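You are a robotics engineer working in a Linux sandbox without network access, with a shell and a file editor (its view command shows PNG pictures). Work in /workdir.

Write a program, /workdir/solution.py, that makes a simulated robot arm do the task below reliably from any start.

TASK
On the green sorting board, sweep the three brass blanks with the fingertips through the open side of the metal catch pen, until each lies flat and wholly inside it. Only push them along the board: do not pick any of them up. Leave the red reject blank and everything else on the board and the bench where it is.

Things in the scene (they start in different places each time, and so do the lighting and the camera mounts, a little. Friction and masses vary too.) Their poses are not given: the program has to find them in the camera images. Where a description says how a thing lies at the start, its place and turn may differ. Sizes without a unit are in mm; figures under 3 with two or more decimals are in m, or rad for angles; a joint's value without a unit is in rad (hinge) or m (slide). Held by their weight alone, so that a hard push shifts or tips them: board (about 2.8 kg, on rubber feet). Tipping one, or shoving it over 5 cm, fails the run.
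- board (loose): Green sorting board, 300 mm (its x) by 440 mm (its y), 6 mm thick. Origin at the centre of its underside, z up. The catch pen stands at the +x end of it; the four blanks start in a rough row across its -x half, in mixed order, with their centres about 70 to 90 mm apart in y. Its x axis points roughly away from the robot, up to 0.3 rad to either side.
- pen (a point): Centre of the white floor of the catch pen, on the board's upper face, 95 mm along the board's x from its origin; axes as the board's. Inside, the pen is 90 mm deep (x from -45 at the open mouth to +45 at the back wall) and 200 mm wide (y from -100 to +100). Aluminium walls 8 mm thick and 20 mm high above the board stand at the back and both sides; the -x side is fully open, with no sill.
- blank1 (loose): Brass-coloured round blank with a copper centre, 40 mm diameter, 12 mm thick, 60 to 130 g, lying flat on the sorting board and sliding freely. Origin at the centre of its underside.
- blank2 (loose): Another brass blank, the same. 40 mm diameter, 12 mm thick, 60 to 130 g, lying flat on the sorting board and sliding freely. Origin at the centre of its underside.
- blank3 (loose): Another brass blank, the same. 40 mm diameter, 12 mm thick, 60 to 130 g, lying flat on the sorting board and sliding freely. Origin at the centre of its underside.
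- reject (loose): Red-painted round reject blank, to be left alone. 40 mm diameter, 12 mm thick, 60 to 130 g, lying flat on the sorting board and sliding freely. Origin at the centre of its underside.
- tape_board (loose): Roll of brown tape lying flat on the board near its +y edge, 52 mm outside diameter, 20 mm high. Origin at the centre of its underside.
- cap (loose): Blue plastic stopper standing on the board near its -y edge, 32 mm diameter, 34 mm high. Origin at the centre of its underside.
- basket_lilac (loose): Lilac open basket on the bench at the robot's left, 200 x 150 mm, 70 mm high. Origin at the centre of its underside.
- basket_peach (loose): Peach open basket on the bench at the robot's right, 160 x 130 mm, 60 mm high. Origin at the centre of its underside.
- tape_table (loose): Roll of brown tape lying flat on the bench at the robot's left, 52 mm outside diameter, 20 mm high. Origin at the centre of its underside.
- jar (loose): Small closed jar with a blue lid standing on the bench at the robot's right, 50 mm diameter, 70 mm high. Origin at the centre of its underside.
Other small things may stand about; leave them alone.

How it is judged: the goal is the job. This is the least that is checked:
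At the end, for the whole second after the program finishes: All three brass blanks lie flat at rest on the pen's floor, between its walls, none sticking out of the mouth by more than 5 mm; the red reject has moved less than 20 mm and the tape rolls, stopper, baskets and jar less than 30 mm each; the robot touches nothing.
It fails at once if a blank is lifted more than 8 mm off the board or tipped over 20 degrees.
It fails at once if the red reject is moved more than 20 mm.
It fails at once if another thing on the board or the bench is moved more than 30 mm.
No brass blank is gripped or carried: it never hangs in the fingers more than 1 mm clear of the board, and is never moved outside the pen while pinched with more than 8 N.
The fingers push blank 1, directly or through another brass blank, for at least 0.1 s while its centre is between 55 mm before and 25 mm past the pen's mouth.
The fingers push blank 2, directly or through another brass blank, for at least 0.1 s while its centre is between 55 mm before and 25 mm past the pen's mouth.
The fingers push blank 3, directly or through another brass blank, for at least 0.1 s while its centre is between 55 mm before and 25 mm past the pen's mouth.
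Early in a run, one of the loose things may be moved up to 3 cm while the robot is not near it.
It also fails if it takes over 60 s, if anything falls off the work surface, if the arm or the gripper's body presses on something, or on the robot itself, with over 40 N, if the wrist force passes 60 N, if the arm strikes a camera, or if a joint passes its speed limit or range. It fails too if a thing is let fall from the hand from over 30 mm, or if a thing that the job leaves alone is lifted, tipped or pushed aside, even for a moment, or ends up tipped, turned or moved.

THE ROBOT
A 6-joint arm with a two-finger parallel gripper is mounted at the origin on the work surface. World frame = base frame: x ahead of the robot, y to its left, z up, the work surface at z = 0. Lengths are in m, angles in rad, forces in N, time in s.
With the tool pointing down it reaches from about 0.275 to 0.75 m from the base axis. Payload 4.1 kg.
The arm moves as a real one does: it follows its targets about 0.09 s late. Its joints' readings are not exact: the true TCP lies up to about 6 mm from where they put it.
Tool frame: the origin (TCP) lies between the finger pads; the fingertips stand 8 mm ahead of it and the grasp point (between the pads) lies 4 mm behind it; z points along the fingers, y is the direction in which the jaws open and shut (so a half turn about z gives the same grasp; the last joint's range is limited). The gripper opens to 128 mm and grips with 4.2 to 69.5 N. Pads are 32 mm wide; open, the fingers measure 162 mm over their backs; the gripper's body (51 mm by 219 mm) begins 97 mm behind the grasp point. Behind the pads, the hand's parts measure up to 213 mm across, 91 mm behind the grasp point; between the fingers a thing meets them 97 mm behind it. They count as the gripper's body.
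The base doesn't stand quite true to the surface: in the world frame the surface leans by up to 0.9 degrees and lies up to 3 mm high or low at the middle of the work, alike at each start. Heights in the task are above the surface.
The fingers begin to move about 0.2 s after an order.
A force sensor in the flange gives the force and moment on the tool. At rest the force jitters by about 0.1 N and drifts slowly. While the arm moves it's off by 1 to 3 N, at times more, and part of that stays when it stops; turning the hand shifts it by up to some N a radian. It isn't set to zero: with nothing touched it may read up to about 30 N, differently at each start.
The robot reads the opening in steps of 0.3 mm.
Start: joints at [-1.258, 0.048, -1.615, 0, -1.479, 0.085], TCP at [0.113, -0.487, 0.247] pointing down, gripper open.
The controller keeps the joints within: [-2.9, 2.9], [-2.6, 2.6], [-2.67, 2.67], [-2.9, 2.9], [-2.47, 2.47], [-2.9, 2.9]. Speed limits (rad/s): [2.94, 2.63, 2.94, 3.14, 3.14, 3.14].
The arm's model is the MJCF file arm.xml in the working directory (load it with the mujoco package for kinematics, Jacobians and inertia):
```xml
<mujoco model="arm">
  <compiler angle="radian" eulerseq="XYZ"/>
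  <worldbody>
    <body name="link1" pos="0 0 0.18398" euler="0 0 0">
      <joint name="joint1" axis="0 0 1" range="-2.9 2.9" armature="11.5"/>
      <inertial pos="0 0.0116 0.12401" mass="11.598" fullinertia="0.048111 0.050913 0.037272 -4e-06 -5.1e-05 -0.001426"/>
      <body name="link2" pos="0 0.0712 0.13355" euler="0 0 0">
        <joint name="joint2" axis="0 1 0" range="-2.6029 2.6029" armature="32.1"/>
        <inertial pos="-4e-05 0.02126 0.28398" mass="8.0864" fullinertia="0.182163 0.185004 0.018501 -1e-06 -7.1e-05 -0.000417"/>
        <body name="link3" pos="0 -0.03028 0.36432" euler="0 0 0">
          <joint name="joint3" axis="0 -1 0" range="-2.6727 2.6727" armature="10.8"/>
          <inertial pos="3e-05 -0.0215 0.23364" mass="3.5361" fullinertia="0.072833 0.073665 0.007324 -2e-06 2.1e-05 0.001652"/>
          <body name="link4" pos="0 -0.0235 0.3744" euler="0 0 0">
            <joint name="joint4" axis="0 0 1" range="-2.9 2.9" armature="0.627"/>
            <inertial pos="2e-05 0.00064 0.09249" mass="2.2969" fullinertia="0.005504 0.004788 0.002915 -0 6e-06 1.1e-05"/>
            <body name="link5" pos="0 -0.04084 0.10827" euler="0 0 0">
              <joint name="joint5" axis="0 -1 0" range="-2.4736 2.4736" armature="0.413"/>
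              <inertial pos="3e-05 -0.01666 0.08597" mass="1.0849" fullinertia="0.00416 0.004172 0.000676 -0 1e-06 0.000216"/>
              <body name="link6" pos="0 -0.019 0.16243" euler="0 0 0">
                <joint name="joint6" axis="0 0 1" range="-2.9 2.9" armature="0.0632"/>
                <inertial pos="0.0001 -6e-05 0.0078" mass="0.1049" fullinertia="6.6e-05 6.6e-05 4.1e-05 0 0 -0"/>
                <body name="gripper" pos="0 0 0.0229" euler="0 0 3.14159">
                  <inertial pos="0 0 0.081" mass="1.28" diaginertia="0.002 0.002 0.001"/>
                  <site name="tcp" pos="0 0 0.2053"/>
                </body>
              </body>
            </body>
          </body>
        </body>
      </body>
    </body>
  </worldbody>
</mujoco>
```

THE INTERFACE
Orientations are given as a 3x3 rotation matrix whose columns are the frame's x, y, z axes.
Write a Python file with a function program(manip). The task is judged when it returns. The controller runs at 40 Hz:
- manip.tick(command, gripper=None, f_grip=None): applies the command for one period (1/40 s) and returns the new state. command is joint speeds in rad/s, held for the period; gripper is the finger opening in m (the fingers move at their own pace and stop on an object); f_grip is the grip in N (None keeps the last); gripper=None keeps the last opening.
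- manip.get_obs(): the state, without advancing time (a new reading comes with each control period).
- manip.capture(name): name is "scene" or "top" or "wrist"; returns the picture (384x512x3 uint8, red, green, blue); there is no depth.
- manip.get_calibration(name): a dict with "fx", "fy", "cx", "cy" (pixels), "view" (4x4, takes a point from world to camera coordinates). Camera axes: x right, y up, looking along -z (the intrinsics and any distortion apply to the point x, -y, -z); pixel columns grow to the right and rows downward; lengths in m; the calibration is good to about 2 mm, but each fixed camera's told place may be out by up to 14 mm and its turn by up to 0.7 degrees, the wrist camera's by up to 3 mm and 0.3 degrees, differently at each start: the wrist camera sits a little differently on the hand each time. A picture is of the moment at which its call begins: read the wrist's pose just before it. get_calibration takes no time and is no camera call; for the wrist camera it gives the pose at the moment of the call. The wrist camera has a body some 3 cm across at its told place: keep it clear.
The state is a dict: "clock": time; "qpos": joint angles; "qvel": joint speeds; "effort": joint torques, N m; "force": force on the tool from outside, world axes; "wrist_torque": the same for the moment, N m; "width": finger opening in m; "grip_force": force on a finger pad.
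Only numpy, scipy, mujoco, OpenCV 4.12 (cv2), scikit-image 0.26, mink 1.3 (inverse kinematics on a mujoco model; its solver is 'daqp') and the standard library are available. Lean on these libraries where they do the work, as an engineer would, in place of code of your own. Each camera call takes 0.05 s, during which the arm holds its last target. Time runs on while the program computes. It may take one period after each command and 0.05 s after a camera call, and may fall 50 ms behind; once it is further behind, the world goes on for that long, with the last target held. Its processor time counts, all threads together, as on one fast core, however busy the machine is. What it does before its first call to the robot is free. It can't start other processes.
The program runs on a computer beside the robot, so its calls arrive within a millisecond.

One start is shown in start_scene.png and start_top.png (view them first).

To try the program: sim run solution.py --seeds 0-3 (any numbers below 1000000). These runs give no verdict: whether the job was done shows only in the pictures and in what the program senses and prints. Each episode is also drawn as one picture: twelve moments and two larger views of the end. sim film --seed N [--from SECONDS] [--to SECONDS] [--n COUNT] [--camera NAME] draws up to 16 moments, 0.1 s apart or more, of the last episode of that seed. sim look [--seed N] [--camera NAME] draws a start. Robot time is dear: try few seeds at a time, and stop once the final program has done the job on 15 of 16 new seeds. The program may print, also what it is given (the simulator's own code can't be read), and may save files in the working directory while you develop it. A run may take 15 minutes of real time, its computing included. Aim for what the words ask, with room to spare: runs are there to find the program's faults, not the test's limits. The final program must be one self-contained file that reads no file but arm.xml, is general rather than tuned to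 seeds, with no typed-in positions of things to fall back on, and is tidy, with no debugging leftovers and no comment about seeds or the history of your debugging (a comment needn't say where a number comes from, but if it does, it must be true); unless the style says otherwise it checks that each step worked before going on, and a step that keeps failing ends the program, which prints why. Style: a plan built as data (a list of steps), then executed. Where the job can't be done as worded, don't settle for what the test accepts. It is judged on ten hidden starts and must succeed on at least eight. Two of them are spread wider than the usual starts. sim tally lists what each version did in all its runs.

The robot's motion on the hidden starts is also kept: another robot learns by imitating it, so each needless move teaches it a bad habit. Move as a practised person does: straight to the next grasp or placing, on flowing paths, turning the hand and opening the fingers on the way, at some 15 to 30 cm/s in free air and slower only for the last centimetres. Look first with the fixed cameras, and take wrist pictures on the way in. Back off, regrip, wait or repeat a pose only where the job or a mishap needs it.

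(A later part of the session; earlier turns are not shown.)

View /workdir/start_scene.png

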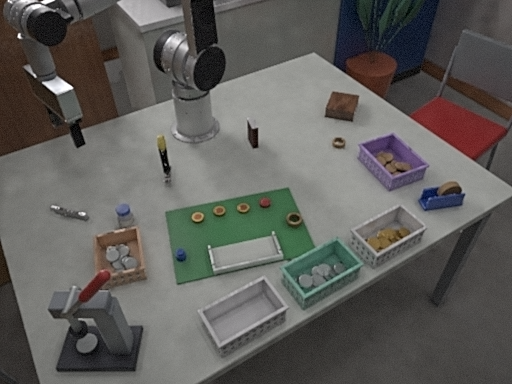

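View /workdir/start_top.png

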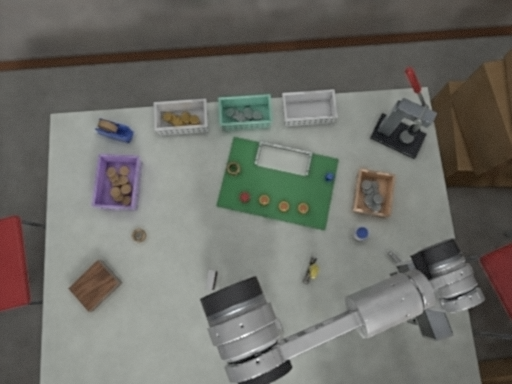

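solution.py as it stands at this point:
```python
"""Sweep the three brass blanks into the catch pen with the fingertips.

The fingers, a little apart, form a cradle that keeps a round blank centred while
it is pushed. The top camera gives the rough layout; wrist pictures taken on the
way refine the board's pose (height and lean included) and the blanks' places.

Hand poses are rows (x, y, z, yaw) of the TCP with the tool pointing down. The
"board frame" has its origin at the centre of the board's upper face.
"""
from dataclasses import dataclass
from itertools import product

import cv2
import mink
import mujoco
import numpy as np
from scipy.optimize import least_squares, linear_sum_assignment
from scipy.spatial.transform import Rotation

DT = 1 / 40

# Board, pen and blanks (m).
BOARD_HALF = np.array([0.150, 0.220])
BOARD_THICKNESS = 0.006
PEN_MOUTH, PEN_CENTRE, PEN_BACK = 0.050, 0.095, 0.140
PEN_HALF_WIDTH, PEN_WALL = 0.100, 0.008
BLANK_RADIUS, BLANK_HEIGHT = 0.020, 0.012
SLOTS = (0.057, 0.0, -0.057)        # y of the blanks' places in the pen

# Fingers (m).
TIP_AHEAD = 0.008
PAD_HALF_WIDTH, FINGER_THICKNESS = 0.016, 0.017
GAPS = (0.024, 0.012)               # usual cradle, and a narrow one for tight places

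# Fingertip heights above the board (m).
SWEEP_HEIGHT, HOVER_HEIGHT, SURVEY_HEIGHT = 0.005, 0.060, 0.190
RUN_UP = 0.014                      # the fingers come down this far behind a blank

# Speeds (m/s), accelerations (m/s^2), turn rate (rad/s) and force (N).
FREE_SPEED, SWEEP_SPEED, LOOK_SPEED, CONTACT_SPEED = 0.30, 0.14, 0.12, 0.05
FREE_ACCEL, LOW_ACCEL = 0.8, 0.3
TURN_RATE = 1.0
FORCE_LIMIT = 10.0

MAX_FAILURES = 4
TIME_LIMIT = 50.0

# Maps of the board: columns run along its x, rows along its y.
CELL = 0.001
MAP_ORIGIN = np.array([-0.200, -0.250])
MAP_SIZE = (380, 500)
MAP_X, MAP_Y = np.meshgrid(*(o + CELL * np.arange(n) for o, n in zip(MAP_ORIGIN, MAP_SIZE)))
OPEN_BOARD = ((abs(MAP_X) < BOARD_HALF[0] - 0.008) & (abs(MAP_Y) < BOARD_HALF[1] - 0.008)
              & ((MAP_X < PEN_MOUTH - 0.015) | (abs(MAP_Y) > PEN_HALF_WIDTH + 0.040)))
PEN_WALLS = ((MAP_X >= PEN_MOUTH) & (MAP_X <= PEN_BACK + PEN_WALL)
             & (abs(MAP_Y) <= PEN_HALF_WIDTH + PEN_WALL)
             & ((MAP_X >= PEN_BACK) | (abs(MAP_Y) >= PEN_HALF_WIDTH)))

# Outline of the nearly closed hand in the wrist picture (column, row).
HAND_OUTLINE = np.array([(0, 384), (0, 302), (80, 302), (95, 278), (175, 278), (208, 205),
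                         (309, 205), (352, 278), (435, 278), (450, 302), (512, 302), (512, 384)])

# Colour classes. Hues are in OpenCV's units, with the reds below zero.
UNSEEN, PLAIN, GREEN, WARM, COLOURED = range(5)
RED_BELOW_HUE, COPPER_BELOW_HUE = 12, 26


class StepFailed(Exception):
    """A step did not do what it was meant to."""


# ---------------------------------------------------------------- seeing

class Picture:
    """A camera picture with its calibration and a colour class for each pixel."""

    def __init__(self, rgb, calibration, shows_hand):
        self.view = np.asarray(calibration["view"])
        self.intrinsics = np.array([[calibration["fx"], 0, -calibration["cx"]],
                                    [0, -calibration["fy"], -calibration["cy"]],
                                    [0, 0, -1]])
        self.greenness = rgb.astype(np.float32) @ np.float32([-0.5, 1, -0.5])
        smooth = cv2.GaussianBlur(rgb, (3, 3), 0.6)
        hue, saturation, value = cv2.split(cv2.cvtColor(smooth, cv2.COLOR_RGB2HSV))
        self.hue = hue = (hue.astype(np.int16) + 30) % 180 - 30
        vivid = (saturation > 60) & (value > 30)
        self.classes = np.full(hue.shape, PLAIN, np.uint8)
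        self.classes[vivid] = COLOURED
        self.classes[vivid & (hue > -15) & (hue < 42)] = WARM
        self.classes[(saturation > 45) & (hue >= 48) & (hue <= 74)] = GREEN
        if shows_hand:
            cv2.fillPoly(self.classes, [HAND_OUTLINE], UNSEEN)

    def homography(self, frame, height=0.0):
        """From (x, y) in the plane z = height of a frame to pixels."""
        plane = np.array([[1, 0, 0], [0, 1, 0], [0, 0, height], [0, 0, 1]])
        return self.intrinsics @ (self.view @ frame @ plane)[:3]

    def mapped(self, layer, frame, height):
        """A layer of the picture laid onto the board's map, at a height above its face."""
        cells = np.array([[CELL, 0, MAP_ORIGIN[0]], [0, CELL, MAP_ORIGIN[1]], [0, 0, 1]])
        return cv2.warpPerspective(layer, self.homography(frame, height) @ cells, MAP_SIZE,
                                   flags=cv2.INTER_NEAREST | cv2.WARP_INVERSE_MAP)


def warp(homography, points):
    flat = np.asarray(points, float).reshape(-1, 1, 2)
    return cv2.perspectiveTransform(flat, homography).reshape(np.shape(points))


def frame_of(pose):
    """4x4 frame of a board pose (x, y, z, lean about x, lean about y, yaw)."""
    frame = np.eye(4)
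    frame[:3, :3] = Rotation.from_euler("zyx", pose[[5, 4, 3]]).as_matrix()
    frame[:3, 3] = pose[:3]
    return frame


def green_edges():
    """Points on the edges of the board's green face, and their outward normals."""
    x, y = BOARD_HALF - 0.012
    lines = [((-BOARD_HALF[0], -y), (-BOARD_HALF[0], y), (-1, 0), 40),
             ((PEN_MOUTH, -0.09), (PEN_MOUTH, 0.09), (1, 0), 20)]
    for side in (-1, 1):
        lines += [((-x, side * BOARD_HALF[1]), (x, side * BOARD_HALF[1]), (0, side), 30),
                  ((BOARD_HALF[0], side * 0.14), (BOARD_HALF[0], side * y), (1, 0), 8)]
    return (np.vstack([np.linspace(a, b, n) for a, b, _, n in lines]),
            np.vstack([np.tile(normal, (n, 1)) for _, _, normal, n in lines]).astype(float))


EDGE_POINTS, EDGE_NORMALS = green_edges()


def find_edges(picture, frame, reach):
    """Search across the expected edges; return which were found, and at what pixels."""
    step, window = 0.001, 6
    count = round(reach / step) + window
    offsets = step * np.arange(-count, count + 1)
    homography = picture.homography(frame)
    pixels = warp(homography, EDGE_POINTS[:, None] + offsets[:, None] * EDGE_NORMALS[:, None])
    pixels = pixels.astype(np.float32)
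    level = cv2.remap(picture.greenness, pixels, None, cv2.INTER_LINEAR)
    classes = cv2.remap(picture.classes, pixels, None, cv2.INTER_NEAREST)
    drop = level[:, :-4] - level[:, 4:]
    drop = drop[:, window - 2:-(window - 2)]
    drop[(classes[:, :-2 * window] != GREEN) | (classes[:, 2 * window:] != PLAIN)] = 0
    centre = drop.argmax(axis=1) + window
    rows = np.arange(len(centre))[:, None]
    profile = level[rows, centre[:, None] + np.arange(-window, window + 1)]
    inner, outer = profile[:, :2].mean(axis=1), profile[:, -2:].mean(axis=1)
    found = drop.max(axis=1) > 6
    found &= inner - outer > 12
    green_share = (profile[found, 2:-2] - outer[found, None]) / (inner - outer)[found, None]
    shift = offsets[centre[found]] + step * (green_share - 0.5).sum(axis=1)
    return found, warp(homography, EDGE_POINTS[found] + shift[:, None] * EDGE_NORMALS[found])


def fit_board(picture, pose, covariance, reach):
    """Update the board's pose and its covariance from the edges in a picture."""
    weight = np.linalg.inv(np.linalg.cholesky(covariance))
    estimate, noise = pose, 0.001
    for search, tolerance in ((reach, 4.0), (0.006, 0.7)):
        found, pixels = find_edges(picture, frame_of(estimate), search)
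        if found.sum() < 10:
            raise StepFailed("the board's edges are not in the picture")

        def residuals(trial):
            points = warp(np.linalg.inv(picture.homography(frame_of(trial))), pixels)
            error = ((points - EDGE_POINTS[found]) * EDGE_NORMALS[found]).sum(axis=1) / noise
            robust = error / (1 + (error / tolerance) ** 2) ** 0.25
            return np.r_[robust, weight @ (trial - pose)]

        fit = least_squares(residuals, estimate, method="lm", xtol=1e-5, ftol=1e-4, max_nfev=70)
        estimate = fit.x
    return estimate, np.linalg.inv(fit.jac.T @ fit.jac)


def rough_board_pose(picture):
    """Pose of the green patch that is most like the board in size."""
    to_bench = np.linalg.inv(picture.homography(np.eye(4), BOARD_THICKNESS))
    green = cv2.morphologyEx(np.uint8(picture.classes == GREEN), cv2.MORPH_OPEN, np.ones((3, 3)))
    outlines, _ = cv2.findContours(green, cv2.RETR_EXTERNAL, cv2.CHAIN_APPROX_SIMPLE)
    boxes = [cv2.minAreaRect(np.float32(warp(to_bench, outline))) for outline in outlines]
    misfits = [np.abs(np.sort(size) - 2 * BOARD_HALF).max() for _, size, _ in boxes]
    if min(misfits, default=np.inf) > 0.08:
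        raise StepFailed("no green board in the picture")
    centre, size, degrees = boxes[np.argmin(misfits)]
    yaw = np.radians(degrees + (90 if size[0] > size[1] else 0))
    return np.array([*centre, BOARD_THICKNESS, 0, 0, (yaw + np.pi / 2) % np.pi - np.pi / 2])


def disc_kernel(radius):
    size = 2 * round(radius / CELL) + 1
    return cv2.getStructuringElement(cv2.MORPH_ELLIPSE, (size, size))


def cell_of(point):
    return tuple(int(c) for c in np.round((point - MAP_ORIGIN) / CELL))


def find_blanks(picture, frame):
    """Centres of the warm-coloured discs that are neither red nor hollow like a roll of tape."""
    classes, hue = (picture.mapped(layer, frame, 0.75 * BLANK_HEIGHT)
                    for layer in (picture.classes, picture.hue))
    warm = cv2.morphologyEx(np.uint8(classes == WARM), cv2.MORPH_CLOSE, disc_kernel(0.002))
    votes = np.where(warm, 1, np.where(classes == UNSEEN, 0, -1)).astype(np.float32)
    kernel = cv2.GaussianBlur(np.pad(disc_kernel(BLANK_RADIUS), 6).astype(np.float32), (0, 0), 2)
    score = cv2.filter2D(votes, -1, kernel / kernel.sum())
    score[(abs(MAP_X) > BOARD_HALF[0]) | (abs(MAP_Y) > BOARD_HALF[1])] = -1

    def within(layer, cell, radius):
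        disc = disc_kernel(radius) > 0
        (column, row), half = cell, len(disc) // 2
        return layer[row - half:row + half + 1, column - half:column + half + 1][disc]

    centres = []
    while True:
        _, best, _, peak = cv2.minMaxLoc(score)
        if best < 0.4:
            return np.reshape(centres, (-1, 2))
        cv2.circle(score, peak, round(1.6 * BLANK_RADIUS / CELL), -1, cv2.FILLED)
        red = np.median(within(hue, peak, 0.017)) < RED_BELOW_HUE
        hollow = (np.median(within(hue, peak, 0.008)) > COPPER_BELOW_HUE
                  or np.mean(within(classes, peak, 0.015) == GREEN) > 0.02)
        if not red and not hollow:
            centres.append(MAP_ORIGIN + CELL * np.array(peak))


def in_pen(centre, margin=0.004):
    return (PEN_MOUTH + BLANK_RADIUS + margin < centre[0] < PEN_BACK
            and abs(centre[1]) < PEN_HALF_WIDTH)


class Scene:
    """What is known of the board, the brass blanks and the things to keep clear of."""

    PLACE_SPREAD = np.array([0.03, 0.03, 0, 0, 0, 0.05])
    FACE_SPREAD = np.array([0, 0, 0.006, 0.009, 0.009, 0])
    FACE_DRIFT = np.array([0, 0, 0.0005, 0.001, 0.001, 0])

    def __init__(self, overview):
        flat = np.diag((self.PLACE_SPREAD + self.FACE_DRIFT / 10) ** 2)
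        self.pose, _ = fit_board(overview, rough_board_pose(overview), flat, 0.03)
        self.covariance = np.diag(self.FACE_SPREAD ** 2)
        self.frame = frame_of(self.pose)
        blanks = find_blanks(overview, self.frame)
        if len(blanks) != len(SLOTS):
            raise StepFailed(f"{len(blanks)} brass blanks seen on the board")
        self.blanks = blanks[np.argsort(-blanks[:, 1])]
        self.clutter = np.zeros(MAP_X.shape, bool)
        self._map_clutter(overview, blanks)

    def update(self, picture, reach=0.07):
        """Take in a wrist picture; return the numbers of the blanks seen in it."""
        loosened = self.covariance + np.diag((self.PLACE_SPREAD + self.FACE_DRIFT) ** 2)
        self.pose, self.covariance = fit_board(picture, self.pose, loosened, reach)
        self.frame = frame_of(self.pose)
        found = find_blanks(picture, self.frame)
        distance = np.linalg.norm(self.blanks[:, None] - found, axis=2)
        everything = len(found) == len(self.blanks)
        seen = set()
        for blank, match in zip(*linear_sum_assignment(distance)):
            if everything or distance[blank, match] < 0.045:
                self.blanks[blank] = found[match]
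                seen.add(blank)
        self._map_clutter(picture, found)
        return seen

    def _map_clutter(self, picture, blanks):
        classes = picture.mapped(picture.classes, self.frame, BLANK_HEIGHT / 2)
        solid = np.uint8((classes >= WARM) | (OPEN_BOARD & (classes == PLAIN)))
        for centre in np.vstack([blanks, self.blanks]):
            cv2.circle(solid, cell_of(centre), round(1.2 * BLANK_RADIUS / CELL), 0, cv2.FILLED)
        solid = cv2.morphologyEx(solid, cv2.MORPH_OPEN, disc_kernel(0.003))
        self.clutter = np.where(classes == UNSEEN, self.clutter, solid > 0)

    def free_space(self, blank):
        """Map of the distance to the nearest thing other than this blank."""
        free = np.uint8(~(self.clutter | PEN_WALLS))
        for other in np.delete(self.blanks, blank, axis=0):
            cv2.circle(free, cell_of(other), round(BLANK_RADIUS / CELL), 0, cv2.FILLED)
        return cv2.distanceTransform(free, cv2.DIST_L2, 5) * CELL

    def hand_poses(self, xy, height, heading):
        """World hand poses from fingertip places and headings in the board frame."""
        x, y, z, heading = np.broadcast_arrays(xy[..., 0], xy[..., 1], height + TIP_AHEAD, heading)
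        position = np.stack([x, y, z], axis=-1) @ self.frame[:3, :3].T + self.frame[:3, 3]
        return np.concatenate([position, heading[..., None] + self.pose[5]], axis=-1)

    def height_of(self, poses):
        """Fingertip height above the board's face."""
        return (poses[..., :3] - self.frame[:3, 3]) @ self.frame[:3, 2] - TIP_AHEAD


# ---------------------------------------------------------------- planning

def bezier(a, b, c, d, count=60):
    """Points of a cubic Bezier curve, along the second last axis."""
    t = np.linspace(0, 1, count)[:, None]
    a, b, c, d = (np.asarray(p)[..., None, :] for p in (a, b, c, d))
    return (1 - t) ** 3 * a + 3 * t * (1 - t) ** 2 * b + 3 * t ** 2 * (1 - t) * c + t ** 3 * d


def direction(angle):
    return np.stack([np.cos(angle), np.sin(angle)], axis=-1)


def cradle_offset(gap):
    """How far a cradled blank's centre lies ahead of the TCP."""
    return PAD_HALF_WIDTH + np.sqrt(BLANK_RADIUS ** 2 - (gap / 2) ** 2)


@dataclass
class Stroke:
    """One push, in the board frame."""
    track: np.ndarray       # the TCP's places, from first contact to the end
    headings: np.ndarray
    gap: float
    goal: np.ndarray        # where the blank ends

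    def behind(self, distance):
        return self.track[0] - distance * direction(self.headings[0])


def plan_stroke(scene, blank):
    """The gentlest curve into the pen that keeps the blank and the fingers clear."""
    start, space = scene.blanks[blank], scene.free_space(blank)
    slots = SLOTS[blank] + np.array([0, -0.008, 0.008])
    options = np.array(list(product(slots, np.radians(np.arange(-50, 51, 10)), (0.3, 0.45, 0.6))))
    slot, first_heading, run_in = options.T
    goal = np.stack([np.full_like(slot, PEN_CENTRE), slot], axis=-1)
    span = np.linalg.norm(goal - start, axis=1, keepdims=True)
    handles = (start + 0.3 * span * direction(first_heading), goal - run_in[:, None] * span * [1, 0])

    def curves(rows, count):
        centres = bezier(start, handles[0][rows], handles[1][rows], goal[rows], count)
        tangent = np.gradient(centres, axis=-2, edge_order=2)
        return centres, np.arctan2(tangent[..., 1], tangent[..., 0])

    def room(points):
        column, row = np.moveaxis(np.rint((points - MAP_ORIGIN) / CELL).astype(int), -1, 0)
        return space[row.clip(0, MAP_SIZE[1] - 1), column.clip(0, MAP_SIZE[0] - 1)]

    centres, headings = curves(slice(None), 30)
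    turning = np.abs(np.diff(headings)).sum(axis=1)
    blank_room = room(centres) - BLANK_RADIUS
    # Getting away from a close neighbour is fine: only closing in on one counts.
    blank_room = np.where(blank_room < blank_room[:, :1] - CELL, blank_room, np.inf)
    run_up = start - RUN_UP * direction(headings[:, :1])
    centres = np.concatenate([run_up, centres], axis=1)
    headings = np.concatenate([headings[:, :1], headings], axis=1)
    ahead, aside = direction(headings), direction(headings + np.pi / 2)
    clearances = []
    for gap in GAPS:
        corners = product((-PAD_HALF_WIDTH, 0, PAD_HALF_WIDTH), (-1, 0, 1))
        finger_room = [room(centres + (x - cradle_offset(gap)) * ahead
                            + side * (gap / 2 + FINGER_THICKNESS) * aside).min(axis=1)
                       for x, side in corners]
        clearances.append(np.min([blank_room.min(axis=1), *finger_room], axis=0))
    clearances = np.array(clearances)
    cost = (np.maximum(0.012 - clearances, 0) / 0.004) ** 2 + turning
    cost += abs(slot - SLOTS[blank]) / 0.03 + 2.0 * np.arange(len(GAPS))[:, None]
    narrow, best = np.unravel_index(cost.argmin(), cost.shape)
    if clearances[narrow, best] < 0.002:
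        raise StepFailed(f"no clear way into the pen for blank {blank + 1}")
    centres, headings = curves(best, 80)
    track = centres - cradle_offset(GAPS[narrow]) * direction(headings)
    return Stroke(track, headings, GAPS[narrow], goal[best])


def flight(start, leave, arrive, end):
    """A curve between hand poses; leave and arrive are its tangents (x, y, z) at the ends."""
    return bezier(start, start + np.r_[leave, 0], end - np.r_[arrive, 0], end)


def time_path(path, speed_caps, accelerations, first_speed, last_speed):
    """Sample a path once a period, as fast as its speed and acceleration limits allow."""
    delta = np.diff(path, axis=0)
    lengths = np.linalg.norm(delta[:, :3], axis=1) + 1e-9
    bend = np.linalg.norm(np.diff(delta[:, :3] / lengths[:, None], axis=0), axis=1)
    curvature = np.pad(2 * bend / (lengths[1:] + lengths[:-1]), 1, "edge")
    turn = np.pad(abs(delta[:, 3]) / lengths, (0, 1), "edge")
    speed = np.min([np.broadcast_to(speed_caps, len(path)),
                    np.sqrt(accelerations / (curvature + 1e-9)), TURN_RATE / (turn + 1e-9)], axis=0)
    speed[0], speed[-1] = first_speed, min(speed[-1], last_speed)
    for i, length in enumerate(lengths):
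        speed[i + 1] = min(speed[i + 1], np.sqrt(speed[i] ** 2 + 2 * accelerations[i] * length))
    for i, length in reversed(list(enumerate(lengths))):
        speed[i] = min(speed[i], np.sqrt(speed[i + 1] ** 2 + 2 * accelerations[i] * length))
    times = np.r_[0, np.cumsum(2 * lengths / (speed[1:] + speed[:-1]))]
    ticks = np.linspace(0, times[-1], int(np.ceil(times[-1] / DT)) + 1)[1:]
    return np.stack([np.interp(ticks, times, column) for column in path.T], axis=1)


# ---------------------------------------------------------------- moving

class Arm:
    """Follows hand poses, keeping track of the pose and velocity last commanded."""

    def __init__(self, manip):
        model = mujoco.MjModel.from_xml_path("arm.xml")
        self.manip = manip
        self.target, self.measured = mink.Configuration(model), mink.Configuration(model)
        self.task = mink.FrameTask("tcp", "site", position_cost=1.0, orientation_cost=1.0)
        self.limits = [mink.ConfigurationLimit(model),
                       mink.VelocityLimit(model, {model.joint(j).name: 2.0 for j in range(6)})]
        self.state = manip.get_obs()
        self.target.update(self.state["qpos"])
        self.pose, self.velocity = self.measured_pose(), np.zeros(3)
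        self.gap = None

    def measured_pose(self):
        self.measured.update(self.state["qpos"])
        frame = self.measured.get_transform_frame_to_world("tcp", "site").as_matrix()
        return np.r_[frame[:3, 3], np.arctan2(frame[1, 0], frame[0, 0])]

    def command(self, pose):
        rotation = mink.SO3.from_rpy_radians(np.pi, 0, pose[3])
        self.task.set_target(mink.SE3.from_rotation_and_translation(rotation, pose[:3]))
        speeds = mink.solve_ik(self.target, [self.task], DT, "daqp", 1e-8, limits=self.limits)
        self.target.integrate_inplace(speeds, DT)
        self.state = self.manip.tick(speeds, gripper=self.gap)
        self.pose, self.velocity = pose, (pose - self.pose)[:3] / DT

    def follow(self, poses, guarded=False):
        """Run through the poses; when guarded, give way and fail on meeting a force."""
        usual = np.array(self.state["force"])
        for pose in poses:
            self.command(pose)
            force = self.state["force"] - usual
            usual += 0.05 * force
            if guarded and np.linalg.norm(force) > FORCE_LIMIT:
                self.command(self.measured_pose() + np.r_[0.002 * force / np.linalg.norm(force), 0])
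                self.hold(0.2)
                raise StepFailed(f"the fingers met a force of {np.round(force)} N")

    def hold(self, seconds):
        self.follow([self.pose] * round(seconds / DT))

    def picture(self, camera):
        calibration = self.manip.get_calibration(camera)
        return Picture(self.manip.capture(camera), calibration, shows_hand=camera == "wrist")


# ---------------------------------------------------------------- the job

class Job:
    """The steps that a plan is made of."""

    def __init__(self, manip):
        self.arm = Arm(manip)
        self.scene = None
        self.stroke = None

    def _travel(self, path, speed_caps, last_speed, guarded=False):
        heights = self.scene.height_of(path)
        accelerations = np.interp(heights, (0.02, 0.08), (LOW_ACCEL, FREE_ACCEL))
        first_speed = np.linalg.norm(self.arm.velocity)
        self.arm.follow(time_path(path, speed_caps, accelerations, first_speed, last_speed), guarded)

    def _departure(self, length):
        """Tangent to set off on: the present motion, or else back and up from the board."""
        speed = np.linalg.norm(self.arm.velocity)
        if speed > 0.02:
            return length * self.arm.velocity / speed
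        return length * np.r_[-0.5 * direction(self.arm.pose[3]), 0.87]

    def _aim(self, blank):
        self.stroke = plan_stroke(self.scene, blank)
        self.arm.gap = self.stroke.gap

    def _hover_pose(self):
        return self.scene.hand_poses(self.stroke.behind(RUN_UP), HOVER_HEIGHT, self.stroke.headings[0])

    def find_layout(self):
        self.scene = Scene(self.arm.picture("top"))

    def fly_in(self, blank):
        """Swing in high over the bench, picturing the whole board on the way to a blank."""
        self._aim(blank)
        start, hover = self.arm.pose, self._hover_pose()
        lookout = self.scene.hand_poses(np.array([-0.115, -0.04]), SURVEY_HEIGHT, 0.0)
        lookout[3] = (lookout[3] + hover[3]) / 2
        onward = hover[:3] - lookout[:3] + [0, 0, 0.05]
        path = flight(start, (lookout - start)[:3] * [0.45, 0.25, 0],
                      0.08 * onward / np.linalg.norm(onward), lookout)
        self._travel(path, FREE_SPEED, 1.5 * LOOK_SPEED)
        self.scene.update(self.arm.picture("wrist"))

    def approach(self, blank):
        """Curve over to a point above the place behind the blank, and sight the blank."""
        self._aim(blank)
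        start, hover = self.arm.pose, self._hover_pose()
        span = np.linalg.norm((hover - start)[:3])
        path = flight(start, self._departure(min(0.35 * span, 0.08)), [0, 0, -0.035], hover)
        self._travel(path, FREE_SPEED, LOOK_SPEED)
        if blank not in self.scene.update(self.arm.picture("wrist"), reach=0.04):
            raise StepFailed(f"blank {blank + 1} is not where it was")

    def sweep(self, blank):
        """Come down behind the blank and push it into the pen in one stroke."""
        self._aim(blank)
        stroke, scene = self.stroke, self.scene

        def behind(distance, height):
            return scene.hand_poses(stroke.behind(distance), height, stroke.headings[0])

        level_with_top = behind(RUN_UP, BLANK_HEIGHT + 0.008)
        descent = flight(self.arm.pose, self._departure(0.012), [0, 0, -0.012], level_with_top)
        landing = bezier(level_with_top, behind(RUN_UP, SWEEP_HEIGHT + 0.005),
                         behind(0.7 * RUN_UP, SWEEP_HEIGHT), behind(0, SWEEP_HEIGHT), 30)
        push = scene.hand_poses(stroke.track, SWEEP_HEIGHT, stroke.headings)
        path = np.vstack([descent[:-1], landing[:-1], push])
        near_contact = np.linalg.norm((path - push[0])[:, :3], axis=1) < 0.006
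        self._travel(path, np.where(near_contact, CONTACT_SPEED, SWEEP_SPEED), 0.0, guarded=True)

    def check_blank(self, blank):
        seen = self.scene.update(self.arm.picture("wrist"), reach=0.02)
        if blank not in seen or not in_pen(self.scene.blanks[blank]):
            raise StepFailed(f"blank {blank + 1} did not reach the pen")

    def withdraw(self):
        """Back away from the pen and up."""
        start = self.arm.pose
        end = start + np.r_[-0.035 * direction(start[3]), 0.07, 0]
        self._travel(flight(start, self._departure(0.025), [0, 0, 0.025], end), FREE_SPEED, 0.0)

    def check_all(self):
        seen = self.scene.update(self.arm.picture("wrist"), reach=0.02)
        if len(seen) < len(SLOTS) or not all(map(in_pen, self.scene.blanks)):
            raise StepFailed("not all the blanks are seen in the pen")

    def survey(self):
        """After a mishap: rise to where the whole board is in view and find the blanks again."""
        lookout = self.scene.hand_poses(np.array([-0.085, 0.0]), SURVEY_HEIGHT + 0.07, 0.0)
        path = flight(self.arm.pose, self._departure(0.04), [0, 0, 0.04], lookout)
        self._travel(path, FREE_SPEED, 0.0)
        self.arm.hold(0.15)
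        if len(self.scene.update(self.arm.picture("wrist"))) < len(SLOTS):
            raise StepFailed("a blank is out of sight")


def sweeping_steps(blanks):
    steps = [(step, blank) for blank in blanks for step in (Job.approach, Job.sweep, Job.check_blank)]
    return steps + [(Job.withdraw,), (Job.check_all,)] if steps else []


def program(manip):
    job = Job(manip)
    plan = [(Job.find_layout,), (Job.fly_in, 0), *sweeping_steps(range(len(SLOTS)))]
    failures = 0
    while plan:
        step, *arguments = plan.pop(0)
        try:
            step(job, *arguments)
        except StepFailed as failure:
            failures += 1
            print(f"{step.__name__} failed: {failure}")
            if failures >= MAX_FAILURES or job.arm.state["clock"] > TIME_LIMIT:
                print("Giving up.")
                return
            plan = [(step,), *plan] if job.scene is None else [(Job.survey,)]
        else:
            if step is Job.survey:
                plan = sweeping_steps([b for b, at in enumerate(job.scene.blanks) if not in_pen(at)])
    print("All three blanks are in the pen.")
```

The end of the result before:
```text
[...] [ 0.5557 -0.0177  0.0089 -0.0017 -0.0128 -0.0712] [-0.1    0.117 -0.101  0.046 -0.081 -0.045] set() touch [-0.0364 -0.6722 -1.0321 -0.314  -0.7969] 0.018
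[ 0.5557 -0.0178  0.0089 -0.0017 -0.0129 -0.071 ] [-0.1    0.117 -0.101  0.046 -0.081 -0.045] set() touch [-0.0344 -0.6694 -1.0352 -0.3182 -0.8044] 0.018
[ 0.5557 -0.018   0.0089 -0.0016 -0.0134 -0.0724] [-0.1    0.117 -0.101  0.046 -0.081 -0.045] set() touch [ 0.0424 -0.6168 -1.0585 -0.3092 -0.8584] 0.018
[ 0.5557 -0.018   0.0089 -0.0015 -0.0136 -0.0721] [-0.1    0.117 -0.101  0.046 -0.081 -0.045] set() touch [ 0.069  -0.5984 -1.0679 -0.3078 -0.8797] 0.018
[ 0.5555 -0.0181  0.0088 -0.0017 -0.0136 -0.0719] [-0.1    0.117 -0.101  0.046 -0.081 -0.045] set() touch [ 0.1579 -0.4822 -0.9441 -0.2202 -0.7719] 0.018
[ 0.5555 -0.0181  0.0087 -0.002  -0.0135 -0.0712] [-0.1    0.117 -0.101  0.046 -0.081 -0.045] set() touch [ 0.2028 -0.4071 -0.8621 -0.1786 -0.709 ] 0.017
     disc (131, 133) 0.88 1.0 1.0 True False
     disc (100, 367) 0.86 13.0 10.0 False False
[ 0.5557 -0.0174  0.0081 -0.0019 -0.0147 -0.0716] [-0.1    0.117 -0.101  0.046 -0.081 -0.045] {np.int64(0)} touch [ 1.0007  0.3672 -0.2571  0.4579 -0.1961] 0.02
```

```bash
cd /workdir; python - <<'E'
s=open('solution.py').read()
s=s.replace("RED_BELOW_HUE, COPPER_BELOW_HUE = 12, 26","""# Hues that a blank's copper centre may have; in the top picture the green bleeds into it.
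COPPER_HUES = {"top": (9, 26), "wrist": (5, 19)}""")
s=s.replace("""    def __init__(self, rgb, calibration, shows_hand):
""","""    def __init__(self, rgb, calibration, camera):
        self.camera = camera
""").replace("if shows_hand:",'if camera == "wrist":').replace('shows_hand=camera == "wrist"','camera')
a=s.index("        red = np.median");b=s.index("            centres.append")
s=s[:a]+"""        copper = reddest < np.median(within(hue, peak, 0.008)) < yellowest
        hollow = np.mean(within(classes, peak, 0.015) == GREEN) > 0.02
        if copper and not hollow:
"""+s[b:]
s=s.replace("    centres = []\n","    reddest, yellowest = COPPER_HUES[picture.camera]\n    centres = []\n")
s=s.replace("Centres of the warm-coloured discs that are neither red nor hollow like a roll of tape.","Centres of the warm-coloured discs with a copper middle: not the reject, not the tape.")
open('solution.py','w').write(s)
E
cat > wrap.txt <<'E'

import pickle, time
_program = program
class Rec:
    def __init__(s, m): s.m=m; s.log=[]; s.pics=[]
    def get_obs(s): return s.m.get_obs()
    def get_calibration(s,n): s.c=s.m.get_calibration(n); return s.c
    def capture(s,n):
        t=s.m.get_obs()['clock']; im=s.m.capture(n); s.pics.append((n,im,s.c,t)); return im
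    def tick(s,c,gripper=None,f_grip=None):
        o=s.m.tick(c,gripper=gripper); s.log.append((o,np.array(c))); return o
_J=[]
_i=Job.__init__
def _init(s,m): _i(s,m); _J.append(s)
Job.__init__=_init
def program(manip):
    r=Rec(manip); touch=[]
    try:
        _program(r); n=len(r.log); j=_J[0]
        if TOUCH:
            for xy in ((-.11,float(j.stroke.track[0][1])),(.02,0.03)):
                P=lambda h:j.scene.hand_poses(np.array(xy),h,0.)
                j._travel(flight(j.arm.pose,[0,0,.03],[0,0,-.05],P(.006)),.2,0.);j.arm.hold(.3)
                f=j.arm.state['force'][2]
                for h in np.arange(.006,-.006,-.00015):
                    j.arm.command(P(h))
                    if j.arm.state['force'][2]-f>2:break
                m=j.arm.measured_pose();j.arm.command(m+[0,0,.002,0]);j.arm.hold(.1);touch.append(m)
                print('touch mm',round(1e3*j.scene.height_of(m),2))
    finally:
        pickle.dump(dict(log=r.log[:n],pics=r.pics,touch=touch),open('d/r_%d.pkl'%(time.time()*1000),'wb'))
E
cat > dev.sh <<'E'
(cat solution.py; echo "TOUCH=${2:-0}"; cat wrap.txt) > dev.py; mkdir -p old; mv d/r_* old/ 2>/dev/null; sim run dev.py --seeds $1
E
cat > ana.py <<'E'
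import solution as S, pickle, glob, numpy as np, cv2, mujoco, sys
np.set_printoptions(precision=1,suppress=True,linewidth=190)
m=mujoco.MjModel.from_xml_path('arm.xml');D=mujoco.MjData(m)
def fk(q):
    D.qpos[:]=q;mujoco.mj_kinematics(m,D);R=D.site_xmat[0];return np.r_[D.site_xpos[0],np.arctan2(R[3],R[0])]
rows=[]
for f in sorted(glob.glob('d/r_*')):
    E=pickle.load(open(f,'rb'));sc=S.Scene(S.Picture(*E['pics'][0][1:3],'top'));print(f,'top',sc.pose*1e3,sc.blanks.ravel()*1e3)
    for n,im,c,t in E['pics'][1:]:
        try:seen=sc.update(S.Picture(im,c,n),.07 if t<3.6 else .03)
        except Exception as e:print(e);continue
        print('  %.2f'%t,sc.pose*1e3,sc.blanks.ravel()*1e3,sorted(map(int,seen)),sc.height_of(np.array(E['touch']))*1e3 if E['touch'] else '')
    T=np.array([o['clock'] for o,_ in E['log']]);X=np.array([fk(o['qpos']) for o,_ in E['log']]);F=np.array([o['force'] for o,_ in E['log']])
    h=sc.height_of(X);low=h<.009;print('  end',T[-1],'low h',np.percentile(h[low]*1e3,[0,10,50,90]),'gaps',np.diff(T)[np.diff(T)>.03]*1e3)
    rows.append(np.hstack([cv2.resize(p[1][...,::-1],(256,192),interpolation=cv2.INTER_AREA) for p in (E['pics'][1:9]+E['pics'][-1:]*8)[:8]]))
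    v=np.linalg.norm(np.diff(X[:,:3],axis=0),axis=1)/np.diff(T)
    im=np.full((600,1500,3),255,np.uint8)
    for y,col in ((v*1500,(0,0,255)),(h*4000,(255,0,0)),(X[:,3]*150+300,(0,150,0)),(np.linalg.norm(F-F[0],axis=1)*20,(0,0,0))):
        cv2.polylines(im,[np.int32(np.c_[T[:len(y)]*80,590-y])],False,col)
    cv2.imwrite('p.png',im)
cv2.imwrite('m.png',np.vstack(rows))
E
sh dev.sh 0-1 1; python ana.py
```

View /workdir/m.png

View /workdir/p.png

```text
seed 0: ran (20.97 s)
  peaks (forces smoothed over 0.04 s; joint_speed as a share of its limit): {'wrist_N': 7.75, 'joint_speed': 0.33}
  printed:
    check_blank failed: blank 1 did not reach the pen
    check_blank failed: blank 2 did not reach the pen
    approach failed: no clear way into the pen for blank 2
    approach failed: no clear way into the pen for blank 2
    Giving up.
    touch mm 2.05
    touch mm 0.99
seed 1: ran (24.85 s)
  peaks (forces smoothed over 0.04 s; joint_speed as a share of its limit): {'wrist_N': 10.24, 'joint_speed': 0.34}
  printed:
    check_blank failed: blank 1 did not reach the pen
    check_blank failed: blank 2 did not reach the pen
    All three blanks are in the pen.
    touch mm 3.07
    touch mm 1.42
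seed 0 drawn, picture: /workdir/pics/film_11_0.png
seed 1 drawn, picture: /workdir/pics/film_11_1.png
2 run
d/r_1799214348431.pkl top [ 557.6 -114.1    6.    -0.     0.  -296.7] [-74. 120. -74.  35. -83. -35.]
  1.95 [ 554.9 -112.7    7.6    1.9  -12.6 -287. ] [-75. 122. -75.  36. -84. -34.] [0, 1, 2] [0.9 1. ]
  2.92 [ 555.5 -110.7    7.7    0.8  -13.5 -284.5] [-75. 121. -76.  35. -85. -35.] [0, 1, 2] [1.  0.9]
  5.42 [ 553.3 -114.2    7.7    0.7  -13.5 -286.2] [-75. 121. -76.  35. -85. -35.] [] [1.  0.9]
  7.33 [ 554.8 -112.5    7.4   -0.3  -18.5 -286.6] [ 98.  57. -75.  35. -84. -35.] [0, 1, 2] [1.8 1.1]
  8.57 [ 554.6 -112.1    7.4   -0.4  -18.5 -286.7] [ 98.  57. -75.  34. -84. -36.] [1, 2] [1.8 1.1]
  10.97 [ 553.7 -112.8    7.6   -0.7  -18.5 -286.1] [ 99.  56.  35. 177.  92.  -1.] [0, 1, 2] [1.7 0.9]
  12.75 [ 554.9 -112.5    7.6   -0.8  -19.6 -286.4] [ 98.  57. -84. -35.  92.   0.] [0, 1, 2] [1.8 0.9]
  13.72 [ 555.1 -112.5    7.5   -1.4  -20.7 -286.9] [ 98.  57. -85. -35.  92.   0.] [0, 1, 2] [2.1 1. ]
  end 13.725 low h [3.7 4.4 5.8 6.8] gaps [75. 75. 75. 75. 75. 75. 75.]
d/r_1799214350816.pkl top [489.6 137.9   6.   -0.    0.  271.7] [ -90.   43.  -84.  -46.  -92. -121.]
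  2.45 [505.  118.    5.7   0.7 -11.6 272.1] [ -91.   44.  -84.  -46.  -91. -121.] [0, 1, 2] [2.6 1. ]
  3.12 [504.9 118.5   5.7   0.5 -12.  272.5] [ -91.   44.  -84.  -46.  -91. -122.] [0, 1, 2] [2.6 1. ]
  5.60 [504.5 117.1   5.7   0.5 -12.1 272.2] [ -91.   44.  -84.  -46.  -91. -122.] [] [2.6 1. ]
  7.40 [504.9 118.9   5.4  -0.3 -15.7 272.7] [  92.   59.  -84.  -46.  -92. -122.] [0, 1, 2] [3.  1.3]
  8.68 [504.9 116.4   5.4  -0.6 -15.5 272.1] [  92.   59.  -84.  -45.  -91. -121.] [1, 2] [3.  1.3]
  11.15 [504.4 117.9   5.6  -0.7 -15.8 271.5] [  92.   59.  -84.  -45.  -91. -121.] [0] [2.8 1.1]
  12.93 [504.9 119.    5.4  -0.3 -16.4 273.1] [  92.   59.   92.    0.  -91. -122.] [0, 1, 2] [3.1 1.3]
  14.30 [504.8 115.4   5.4  -0.7 -16.3 273.6] [  92.   59.   92.    0.  -91. -121.] [2] [3.  1.3]
  16.90 [504.1 118.1   5.3  -0.7 -16.1 273.3] [ 93.  57.  93.  -1.  90. -58.] [0, 1, 2] [3.  1.4]
  17.93 [504.3 118.    5.3  -0.8 -15.9 272.7] [ 92.  59.  92.   0.  99. -58.] [0, 1, 2] [3.1 1.4]
  end 17.925 low h [3.9 4.4 5.3 6.6] gaps [75. 75. 75. 75. 75. 75. 75. 75. 75.]
```

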